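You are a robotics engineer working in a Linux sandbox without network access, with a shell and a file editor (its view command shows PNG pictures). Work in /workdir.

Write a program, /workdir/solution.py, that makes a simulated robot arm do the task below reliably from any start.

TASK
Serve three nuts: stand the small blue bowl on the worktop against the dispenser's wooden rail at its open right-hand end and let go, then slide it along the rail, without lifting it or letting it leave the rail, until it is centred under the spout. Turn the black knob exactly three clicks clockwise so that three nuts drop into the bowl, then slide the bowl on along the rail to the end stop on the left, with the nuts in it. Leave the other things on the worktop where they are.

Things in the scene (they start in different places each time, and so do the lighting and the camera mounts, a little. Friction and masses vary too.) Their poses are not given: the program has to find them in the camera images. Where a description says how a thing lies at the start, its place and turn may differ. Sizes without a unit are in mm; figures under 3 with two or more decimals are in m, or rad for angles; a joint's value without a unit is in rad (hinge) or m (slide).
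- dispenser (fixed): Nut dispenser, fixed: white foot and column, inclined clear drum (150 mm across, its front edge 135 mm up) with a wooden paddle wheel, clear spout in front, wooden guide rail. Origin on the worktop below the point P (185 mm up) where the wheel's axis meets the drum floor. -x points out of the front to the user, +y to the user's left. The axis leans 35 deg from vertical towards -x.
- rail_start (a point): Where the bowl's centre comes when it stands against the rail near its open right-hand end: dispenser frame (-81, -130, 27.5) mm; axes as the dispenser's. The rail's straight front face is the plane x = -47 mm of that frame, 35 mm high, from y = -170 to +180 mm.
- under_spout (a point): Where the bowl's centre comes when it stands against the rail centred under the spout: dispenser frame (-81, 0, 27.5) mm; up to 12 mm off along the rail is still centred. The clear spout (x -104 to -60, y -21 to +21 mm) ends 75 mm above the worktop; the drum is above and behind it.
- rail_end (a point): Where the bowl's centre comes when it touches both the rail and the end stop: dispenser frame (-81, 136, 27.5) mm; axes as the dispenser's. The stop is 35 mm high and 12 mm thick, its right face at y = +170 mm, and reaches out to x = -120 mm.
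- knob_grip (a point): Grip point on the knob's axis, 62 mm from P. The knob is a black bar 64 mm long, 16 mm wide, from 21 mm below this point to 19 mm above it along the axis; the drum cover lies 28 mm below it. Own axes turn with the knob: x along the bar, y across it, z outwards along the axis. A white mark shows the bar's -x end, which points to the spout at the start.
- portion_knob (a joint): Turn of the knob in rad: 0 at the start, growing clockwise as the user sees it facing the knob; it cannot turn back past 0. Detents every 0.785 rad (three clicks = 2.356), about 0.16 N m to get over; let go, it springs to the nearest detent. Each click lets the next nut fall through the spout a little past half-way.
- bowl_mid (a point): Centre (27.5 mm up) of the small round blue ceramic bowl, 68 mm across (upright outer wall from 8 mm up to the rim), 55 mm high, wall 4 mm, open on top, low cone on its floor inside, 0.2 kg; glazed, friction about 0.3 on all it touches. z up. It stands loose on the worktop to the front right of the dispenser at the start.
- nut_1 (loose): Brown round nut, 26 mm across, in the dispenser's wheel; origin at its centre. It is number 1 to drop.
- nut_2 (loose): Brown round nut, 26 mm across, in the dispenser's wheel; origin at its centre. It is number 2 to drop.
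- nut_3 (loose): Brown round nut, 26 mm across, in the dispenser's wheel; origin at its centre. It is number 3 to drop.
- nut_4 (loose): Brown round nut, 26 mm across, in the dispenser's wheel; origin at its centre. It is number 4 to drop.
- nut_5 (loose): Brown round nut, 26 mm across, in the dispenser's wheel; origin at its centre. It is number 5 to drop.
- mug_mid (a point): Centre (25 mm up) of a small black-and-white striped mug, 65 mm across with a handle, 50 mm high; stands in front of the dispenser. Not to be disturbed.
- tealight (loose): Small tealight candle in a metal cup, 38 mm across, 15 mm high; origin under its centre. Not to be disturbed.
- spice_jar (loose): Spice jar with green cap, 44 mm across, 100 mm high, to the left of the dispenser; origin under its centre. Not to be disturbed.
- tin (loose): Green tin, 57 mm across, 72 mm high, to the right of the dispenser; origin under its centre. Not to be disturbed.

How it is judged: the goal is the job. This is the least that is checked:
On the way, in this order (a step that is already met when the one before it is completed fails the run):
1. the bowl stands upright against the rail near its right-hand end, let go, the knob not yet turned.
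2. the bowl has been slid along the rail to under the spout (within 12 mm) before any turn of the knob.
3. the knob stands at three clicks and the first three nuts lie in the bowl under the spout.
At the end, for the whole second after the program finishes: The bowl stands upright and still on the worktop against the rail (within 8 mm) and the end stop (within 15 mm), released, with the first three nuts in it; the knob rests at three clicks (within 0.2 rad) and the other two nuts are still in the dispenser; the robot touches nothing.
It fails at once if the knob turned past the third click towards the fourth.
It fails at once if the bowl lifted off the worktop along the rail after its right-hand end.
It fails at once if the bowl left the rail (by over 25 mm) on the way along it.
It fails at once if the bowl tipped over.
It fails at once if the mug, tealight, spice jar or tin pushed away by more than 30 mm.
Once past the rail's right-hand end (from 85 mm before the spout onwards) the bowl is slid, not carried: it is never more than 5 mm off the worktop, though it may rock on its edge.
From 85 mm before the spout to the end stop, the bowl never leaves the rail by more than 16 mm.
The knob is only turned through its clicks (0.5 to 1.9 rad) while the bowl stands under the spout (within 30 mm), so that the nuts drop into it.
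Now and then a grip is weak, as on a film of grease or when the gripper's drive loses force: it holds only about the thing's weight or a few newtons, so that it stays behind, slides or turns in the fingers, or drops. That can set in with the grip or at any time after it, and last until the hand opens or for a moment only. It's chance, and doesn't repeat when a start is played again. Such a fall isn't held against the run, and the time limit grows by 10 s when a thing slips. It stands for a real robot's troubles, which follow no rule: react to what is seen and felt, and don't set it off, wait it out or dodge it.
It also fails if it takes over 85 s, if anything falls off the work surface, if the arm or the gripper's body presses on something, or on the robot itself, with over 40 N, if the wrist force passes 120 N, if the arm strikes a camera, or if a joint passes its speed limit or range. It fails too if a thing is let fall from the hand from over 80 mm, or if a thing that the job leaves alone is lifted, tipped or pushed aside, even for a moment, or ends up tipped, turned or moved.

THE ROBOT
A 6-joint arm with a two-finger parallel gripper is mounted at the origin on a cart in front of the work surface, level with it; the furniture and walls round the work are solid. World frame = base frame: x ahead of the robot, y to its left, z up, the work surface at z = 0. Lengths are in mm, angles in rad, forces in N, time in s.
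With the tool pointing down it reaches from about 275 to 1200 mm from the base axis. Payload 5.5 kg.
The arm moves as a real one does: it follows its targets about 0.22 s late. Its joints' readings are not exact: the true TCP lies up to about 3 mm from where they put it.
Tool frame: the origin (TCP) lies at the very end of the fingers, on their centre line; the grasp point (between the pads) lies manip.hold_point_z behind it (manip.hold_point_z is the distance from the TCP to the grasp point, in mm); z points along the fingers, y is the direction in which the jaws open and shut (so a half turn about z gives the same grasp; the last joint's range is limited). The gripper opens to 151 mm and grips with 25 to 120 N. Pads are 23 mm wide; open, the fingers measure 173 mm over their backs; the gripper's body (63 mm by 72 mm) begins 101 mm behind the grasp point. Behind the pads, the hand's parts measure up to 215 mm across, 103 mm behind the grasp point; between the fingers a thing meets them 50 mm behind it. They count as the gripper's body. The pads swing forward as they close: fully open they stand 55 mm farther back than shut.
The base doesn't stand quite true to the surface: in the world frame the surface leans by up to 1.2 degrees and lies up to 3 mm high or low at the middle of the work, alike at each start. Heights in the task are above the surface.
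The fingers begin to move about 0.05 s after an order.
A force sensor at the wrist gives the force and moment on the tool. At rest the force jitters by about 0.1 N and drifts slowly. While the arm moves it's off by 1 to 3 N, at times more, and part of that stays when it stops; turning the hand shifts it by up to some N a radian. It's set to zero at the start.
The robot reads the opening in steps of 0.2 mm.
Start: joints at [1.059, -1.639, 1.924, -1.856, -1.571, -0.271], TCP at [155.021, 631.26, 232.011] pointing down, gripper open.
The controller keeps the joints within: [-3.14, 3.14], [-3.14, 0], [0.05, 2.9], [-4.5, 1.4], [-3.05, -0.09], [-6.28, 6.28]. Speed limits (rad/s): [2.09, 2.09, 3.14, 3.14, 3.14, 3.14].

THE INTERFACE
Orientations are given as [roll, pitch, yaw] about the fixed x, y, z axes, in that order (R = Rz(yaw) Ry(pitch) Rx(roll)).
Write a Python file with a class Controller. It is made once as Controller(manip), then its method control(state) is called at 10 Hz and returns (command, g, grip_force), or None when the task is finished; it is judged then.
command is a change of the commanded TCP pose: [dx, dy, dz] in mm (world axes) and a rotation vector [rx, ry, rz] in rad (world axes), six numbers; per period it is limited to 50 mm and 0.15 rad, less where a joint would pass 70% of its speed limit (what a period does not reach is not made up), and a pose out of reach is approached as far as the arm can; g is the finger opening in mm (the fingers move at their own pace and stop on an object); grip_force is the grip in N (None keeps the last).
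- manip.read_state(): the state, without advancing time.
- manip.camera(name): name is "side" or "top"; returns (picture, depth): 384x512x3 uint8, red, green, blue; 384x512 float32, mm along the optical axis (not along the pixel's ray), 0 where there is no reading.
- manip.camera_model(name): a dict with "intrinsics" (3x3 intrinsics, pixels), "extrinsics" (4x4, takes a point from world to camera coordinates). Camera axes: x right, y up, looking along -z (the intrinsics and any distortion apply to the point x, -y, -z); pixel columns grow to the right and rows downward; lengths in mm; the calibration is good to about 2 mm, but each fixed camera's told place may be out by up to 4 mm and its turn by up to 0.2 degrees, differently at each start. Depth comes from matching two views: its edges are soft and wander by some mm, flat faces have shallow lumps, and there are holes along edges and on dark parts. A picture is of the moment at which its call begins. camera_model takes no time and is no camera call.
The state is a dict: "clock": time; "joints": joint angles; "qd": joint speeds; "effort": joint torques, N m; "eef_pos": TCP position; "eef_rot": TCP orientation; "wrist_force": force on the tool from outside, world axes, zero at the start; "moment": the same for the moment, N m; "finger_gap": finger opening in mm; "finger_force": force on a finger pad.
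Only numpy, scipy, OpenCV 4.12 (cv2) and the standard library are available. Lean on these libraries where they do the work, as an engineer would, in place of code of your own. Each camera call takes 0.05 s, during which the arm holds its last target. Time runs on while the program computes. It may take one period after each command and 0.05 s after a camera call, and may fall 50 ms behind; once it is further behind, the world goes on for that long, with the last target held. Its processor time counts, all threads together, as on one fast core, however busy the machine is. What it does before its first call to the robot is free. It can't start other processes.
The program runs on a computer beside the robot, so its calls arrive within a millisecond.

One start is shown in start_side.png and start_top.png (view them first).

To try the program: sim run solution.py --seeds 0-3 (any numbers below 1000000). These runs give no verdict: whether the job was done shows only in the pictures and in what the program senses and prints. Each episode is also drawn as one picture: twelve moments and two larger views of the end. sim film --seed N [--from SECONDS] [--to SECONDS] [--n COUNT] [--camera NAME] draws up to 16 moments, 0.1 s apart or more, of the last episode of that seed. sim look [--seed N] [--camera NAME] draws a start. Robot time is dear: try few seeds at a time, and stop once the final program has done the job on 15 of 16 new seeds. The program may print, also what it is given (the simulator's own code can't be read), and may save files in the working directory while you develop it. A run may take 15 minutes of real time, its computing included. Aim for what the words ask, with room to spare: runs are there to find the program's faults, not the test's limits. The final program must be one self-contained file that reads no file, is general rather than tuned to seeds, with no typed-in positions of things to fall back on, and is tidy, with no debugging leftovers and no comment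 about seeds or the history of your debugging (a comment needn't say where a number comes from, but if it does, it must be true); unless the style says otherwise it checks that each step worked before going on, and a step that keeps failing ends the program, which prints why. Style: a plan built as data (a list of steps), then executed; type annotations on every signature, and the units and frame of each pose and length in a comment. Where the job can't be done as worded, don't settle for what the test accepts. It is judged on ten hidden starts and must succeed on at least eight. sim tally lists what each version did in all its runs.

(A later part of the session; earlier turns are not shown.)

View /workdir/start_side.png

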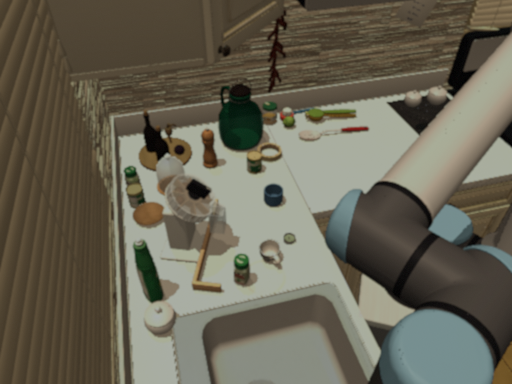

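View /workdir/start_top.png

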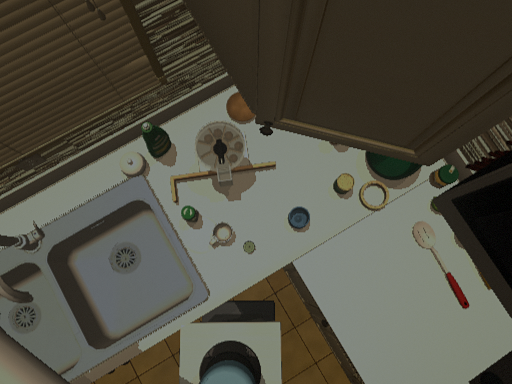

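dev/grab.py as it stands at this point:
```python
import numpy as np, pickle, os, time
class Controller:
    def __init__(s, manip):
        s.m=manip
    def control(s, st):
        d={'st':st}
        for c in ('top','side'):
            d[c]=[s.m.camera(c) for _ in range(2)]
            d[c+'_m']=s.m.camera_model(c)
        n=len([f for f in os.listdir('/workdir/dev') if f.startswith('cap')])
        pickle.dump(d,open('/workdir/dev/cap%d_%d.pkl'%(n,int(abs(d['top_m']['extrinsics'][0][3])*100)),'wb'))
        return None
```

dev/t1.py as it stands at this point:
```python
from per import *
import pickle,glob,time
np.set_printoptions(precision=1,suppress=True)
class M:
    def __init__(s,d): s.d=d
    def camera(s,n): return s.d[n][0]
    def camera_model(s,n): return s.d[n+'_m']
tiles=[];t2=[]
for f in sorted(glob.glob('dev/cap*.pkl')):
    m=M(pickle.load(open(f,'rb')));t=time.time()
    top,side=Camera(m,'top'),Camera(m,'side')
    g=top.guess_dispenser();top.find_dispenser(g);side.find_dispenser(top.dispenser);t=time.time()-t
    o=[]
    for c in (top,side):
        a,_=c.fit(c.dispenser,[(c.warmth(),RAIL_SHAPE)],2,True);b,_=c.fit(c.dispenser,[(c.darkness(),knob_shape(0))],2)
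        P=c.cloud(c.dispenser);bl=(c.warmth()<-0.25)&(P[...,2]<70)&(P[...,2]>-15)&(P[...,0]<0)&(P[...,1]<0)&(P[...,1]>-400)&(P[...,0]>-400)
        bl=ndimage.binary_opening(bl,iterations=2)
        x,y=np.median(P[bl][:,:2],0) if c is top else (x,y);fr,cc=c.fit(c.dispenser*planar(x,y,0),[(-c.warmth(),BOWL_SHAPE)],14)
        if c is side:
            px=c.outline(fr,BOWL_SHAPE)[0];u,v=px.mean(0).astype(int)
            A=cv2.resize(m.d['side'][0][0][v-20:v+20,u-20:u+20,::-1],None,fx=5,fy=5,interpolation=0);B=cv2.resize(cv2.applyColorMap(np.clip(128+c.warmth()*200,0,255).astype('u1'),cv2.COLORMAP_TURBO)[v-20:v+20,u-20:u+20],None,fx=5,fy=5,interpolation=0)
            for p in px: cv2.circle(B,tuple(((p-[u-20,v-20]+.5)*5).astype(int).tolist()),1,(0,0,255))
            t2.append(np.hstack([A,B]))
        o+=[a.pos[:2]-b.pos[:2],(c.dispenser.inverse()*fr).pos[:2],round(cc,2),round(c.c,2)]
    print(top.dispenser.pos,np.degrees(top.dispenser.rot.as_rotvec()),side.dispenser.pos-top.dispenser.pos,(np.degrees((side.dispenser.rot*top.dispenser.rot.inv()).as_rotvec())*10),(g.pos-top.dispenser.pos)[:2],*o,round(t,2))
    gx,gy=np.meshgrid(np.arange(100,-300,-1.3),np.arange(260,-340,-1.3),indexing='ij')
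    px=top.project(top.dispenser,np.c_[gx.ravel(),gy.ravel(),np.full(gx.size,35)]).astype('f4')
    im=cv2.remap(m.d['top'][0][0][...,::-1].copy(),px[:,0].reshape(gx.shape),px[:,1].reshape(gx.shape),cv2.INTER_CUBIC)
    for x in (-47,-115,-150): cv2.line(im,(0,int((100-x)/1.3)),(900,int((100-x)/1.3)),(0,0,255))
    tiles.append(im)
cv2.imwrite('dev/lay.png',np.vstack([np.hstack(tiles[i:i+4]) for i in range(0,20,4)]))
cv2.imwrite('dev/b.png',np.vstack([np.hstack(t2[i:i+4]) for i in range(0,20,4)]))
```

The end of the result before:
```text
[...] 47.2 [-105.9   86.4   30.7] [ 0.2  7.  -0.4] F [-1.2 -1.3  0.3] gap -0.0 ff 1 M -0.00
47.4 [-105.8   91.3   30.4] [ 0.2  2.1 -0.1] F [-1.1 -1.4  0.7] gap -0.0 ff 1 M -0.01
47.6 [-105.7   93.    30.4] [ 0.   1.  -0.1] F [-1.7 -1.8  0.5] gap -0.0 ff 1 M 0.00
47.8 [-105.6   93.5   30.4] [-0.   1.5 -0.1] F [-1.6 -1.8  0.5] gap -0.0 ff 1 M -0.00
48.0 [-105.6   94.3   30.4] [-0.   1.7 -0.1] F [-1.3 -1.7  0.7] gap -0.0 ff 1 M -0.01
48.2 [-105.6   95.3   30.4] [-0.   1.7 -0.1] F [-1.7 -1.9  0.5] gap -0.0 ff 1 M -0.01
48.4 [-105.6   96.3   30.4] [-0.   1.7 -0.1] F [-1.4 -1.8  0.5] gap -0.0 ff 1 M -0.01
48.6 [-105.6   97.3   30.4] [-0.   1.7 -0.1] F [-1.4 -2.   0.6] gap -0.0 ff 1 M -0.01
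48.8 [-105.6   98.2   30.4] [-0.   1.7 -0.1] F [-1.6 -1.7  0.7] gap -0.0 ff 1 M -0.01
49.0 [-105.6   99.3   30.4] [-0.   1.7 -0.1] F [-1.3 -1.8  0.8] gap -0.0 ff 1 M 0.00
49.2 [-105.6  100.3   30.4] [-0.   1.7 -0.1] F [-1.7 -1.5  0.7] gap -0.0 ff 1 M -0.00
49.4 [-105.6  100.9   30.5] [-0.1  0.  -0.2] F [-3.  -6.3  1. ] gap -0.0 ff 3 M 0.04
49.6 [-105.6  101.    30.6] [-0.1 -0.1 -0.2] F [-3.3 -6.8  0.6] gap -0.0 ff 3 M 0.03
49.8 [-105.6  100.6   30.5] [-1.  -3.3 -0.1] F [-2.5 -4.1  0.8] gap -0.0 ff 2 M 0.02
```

```bash
cd /workdir; time sim look --seed 100 --camera top; for s in $(seq 101 147); do sim look --seed $s --camera top >/dev/null; done; ls pics | head -70 | tr '\n' ' '
```

```text
picture: /workdir/pics/look_1.png
film_21_3.png film_22_0.png film_23_0.png film_27_0.png film_27_1.png film_27_2.png film_27_3.png look_1.png look_10.png look_11.png look_12.png look_13.png look_14.png look_15.png look_16.png look_17.png look_18.png look_19.png look_2.png look_20.png look_21.png look_22.png look_23.png look_24.png look_25.png look_26.png look_27.png look_28.png look_29.png look_3.png look_30.png look_31.png look_32.png look_33.png look_34.png look_35.png look_36.png look_37.png look_38.png look_39.png look_4.png look_40.png look_41.png look_42.png look_43.png look_44.png look_45.png look_46.png look_47.png look_48.png look_5.png look_6.png look_7.png look_8.png look_9.png 

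real	0m2.742s
user	0m0.026s
sys	0m0.005s
```

```bash
cd /workdir; python3 - <<'E'
import cv2,numpy as np
T=[]
for i in range(1,49):
    im=cv2.imread(f'pics/look_{i}.png');k=im.shape[1]/512
    c=cv2.resize(im[int(110*k):int(280*k),int(140*k):int(380*k)],(312,221));c=(c*1.3).clip(0,255).astype('u1');cv2.putText(c,str(99+i),(3,215),0,.5,(0,0,255),2);T.append(c)
print(im.shape)
cv2.imwrite('dev/m.png',np.vstack([np.hstack(T[i:i+6]) for i in range(0,48,6)]))
E
```

View /workdir/dev/m.png

```text
(384, 512, 3)
```

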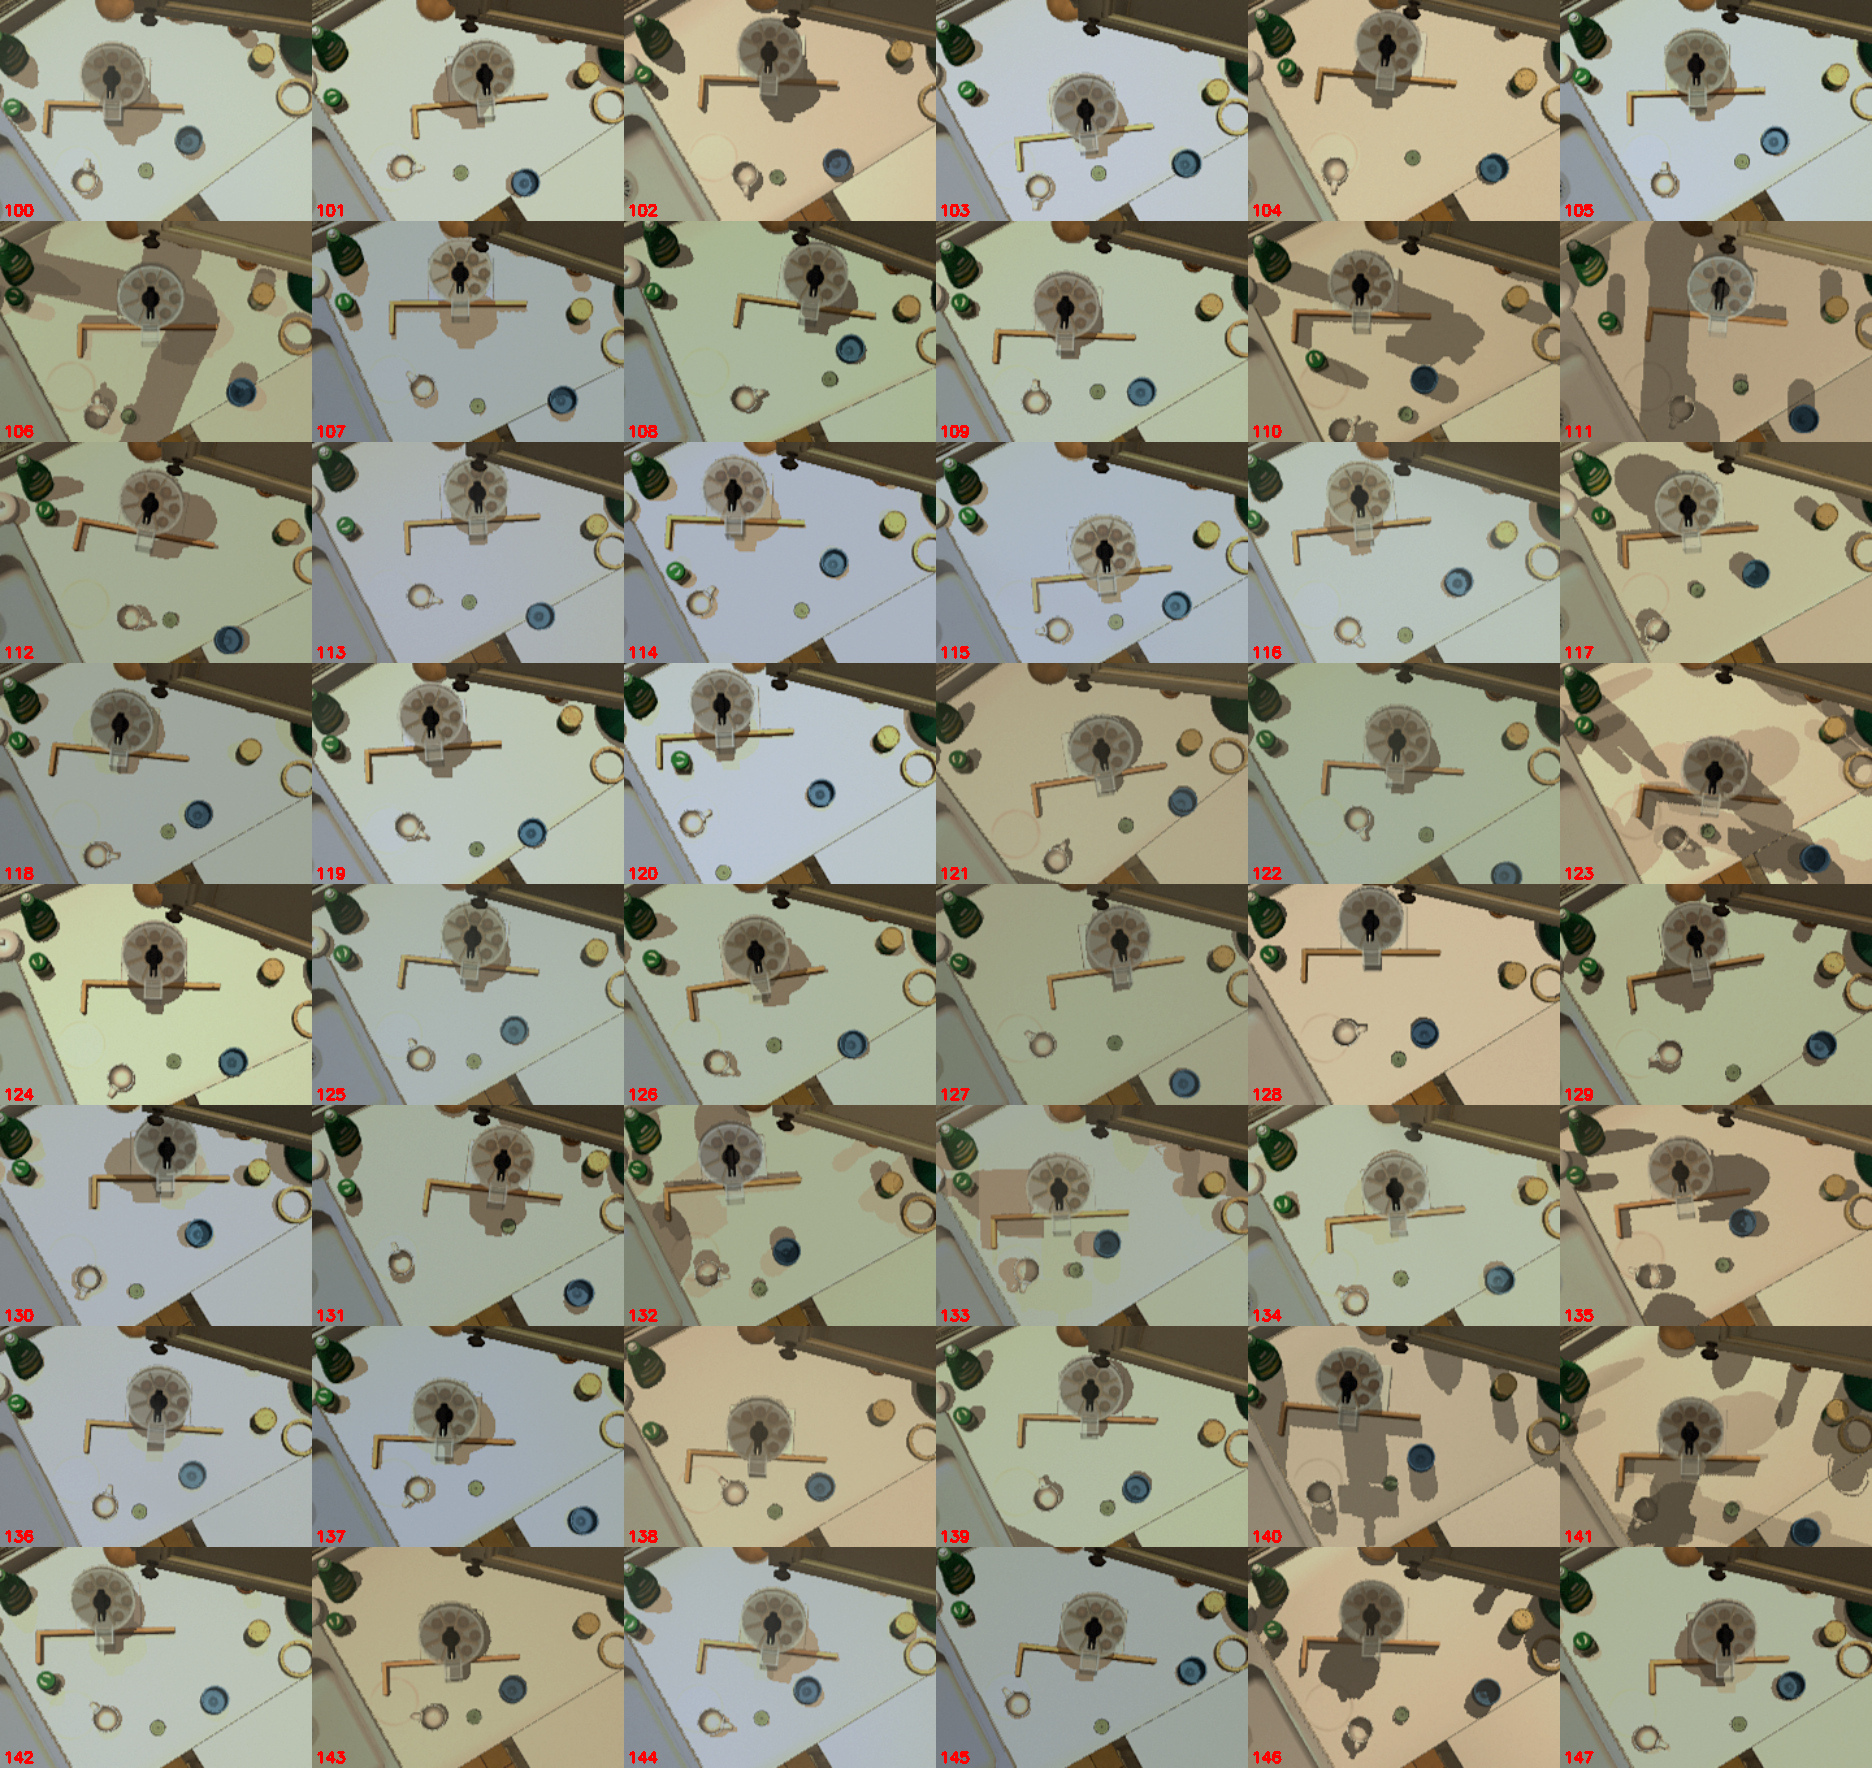

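```bash
cd /workdir; mkdir -p dev/old; mv dev/cap*.pkl dev/old/; for s in 103 106 108 110 111 113 114 115 120 123 131 133 138 141 142 143 145; do sim run dev/grab.py --seeds $s >/dev/null; mv dev/cap0_*.pkl dev/old/s$s.pkl; done; mv dev/old/* dev/
cat > dev/t5.py <<'E'
import sys,pickle,glob
sys.path.insert(0,'/workdir')
import numpy as np,cv2, solution as S
np.set_printoptions(precision=1,suppress=True)
tiles=[]
for f in sorted(glob.glob('dev/s1*.pkl')):
    d=pickle.load(open(f,'rb'))
    class M:
        def camera(s,n): return d[n][0]
        def camera_model(s,n): return d[n+'_m']
    arm=S.Arm(d['st']);job=S.Job(M(),arm);print(f);list(job.survey());top,side=job.cameras
    print('  side-top',side.dispenser.pos-top.dispenser.pos,np.degrees((side.dispenser.rot*top.dispenser.rot.inv()).as_rotvec()))
    try: P=S.plan_push(-12,132,arm.frame,job.obstacles)
    except S.StepFailed as e: print(e)
    gx,gy=np.meshgrid(np.arange(100,-300,-1.3),np.arange(260,-340,-1.3),indexing='ij')
    px=top.project(top.dispenser,np.c_[gx.ravel(),gy.ravel(),np.full(gx.size,35)]).astype('f4')
    im=cv2.remap(d['top'][0][0][...,::-1].copy(),px[:,0].reshape(gx.shape),px[:,1].reshape(gx.shape),cv2.INTER_CUBIC);im=(im*1.3).clip(0,255).astype('u1')
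    uv=lambda p:(int((260-p[1])/1.3),int((100-p[0])/1.3))
    for x in (-47,-115,-150): cv2.line(im,(0,int((100-x)/1.3)),(900,int((100-x)/1.3)),(0,0,255))
    for p in job.obstacles[:-len(S.DISPENSER_POINTS)]: cv2.circle(im,uv(p),1,(255,0,255) if p[2]>80 else (0,255,255))
    cv2.circle(im,uv(job.bowl),26,(255,255,255));cv2.putText(im,f[5:8],(3,300),0,.6,(0,0,255),2)
    tiles.append(im)
tiles+=[0*im]*3
cv2.imwrite('dev/lay.png',np.vstack([np.hstack(tiles[i:i+4]) for i in range(0,20,4)]))
E
python3 dev/t5.py
```

View /workdir/dev/lay.png

```text
dev/s103.pkl
  dispenser at [549. -83.   4.] mm in the world frame
  bowl at x -145.2, y -240.7 mm (contrast 0.21)
  side-top [-2.  -2.  -4.4] [-0.1  0.3  0.1]
  room along the push: hand 12 mm, arm 62 mm
dev/s106.pkl
  dispenser at [ 618. -104.    1.] mm in the world frame
  bowl at x -207.1, y -226.8 mm (contrast 0.49)
  side-top [3.2 3.6 7. ] [-0.2 -0.1  0.4]
  room along the push: hand 12 mm, arm 60 mm
dev/s108.pkl
  dispenser at [ 663. -149.    1.] mm in the world frame
  bowl at x -135.6, y -119.2 mm (contrast 0.40)
  side-top [ 4.3  6.6 -1.1] [ 0.4 -0.   0.2]
  room along the push: hand 13 mm, arm 57 mm
dev/s110.pkl
  dispenser at [647.   1.   9.] mm in the world frame
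  bowl at x -205.9, y -155.3 mm (contrast 0.48)
  side-top [ 6.2  2.7 13.1] [-0.1 -0.3  0.4]
  room along the push: hand 4 mm, arm 50 mm
dev/s111.pkl
  dispenser at [640. -96.   3.] mm in the world frame
  bowl at x -274.6, y -227.3 mm (contrast 0.51)
  side-top [3.  4.4 6.3] [ 0.2 -0.2  0.1]
  room along the push: hand 12 mm, arm 32 mm
dev/s113.pkl
  dispenser at [ 669. -111.    1.] mm in the world frame
  bowl at x -298.3, y -151.6 mm (contrast 0.27)
  side-top [1.  1.1 5.6] [0.  0.1 0.6]
  room along the push: hand 13 mm, arm 58 mm
dev/s114.pkl
  dispenser at [667.  14.   6.] mm in the world frame
  bowl at x -142.0, y -247.1 mm (contrast 0.27)
  side-top [ 6.9  6.  -2. ] [0.1 0.2 0.1]
  room along the push: hand 13 mm, arm 48 mm
dev/s115.pkl
  dispenser at [ 544. -113.    0.] mm in the world frame
  bowl at x -136.3, y -173.3 mm (contrast 0.23)
  side-top [0.9 4.  2.7] [ 0.2 -0.   0.4]
  room along the push: hand 12 mm, arm 63 mm
dev/s120.pkl
  dispenser at [683.  17.   5.] mm in the world frame
  bowl at x -206.0, y -230.0 mm (contrast 0.25)
  side-top [ 1.  10.3  3.2] [ 0.2 -0.1  0. ]
  room along the push: hand -6 mm, arm 65 mm
no room for the hand along the rail
dev/s123.pkl
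  dispenser at [524. -94.   1.] mm in the world frame
  bowl at x -172.9, y -270.1 mm (contrast 0.48)
  side-top [-3.5 -4.5  4.1] [0.1 0.2 0.1]
  room along the push: hand -1 mm, arm 44 mm
no room for the hand along the rail
dev/s131.pkl
  dispenser at [ 645. -165.    2.] mm in the world frame
  bowl at x -278.9, y -234.5 mm (contrast 0.35)
  side-top [-0.4 -2.2 -0.2] [-0.3  0.  -0.5]
  room along the push: hand 12 mm, arm 61 mm
dev/s133.pkl
  dispenser at [603. -21.  -1.] mm in the world frame
  bowl at x -121.6, y -112.6 mm (contrast 0.33)
  side-top [-5.5 -6.8 -1.6] [-0.  -0.1  0.1]
  room along the push: hand 11 mm, arm 39 mm
dev/s138.pkl
  dispenser at [553. -52.   4.] mm in the world frame
  bowl at x -111.7, y -159.7 mm (contrast 0.32)
  side-top [-1.8 11.1  6.2] [ 0.2  0.1 -0. ]
  room along the push: hand -6 mm, arm 47 mm
no room for the hand along the rail
dev/s141.pkl
  dispenser at [560. -60.   4.] mm in the world frame
  bowl at x -218.9, y -281.2 mm (contrast 0.49)
  side-top [-0.4  1.9  2.8] [-0.1  0.1 -0.2]
  room along the push: hand 9 mm, arm 37 mm
dev/s142.pkl
  dispenser at [680.   7.  -2.] mm in the world frame
  bowl at x -226.3, y -265.3 mm (contrast 0.20)
  side-top [ 2.7 -6.1 -4.8] [-0.2 -0.1  0.1]
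  room along the push: hand 13 mm, arm 58 mm
dev/s143.pkl
  dispenser at [571. -52.   5.] mm in the world frame
  bowl at x -125.6, y -147.3 mm (contrast 0.35)
  side-top [ 2.5 -0.5 -6.7] [ 0.1 -0.2  0.4]
  room along the push: hand 8 mm, arm 46 mm
dev/s145.pkl
  dispenser at [ 581. -108.    2.] mm in the world frame
  bowl at x -55.8, y -262.6 mm (contrast 0.22)
  side-top [ 4.9 -1.6  0.2] [ 0.1 -0.2 -0.1]
  room along the push: hand 12 mm, arm 45 mm
```

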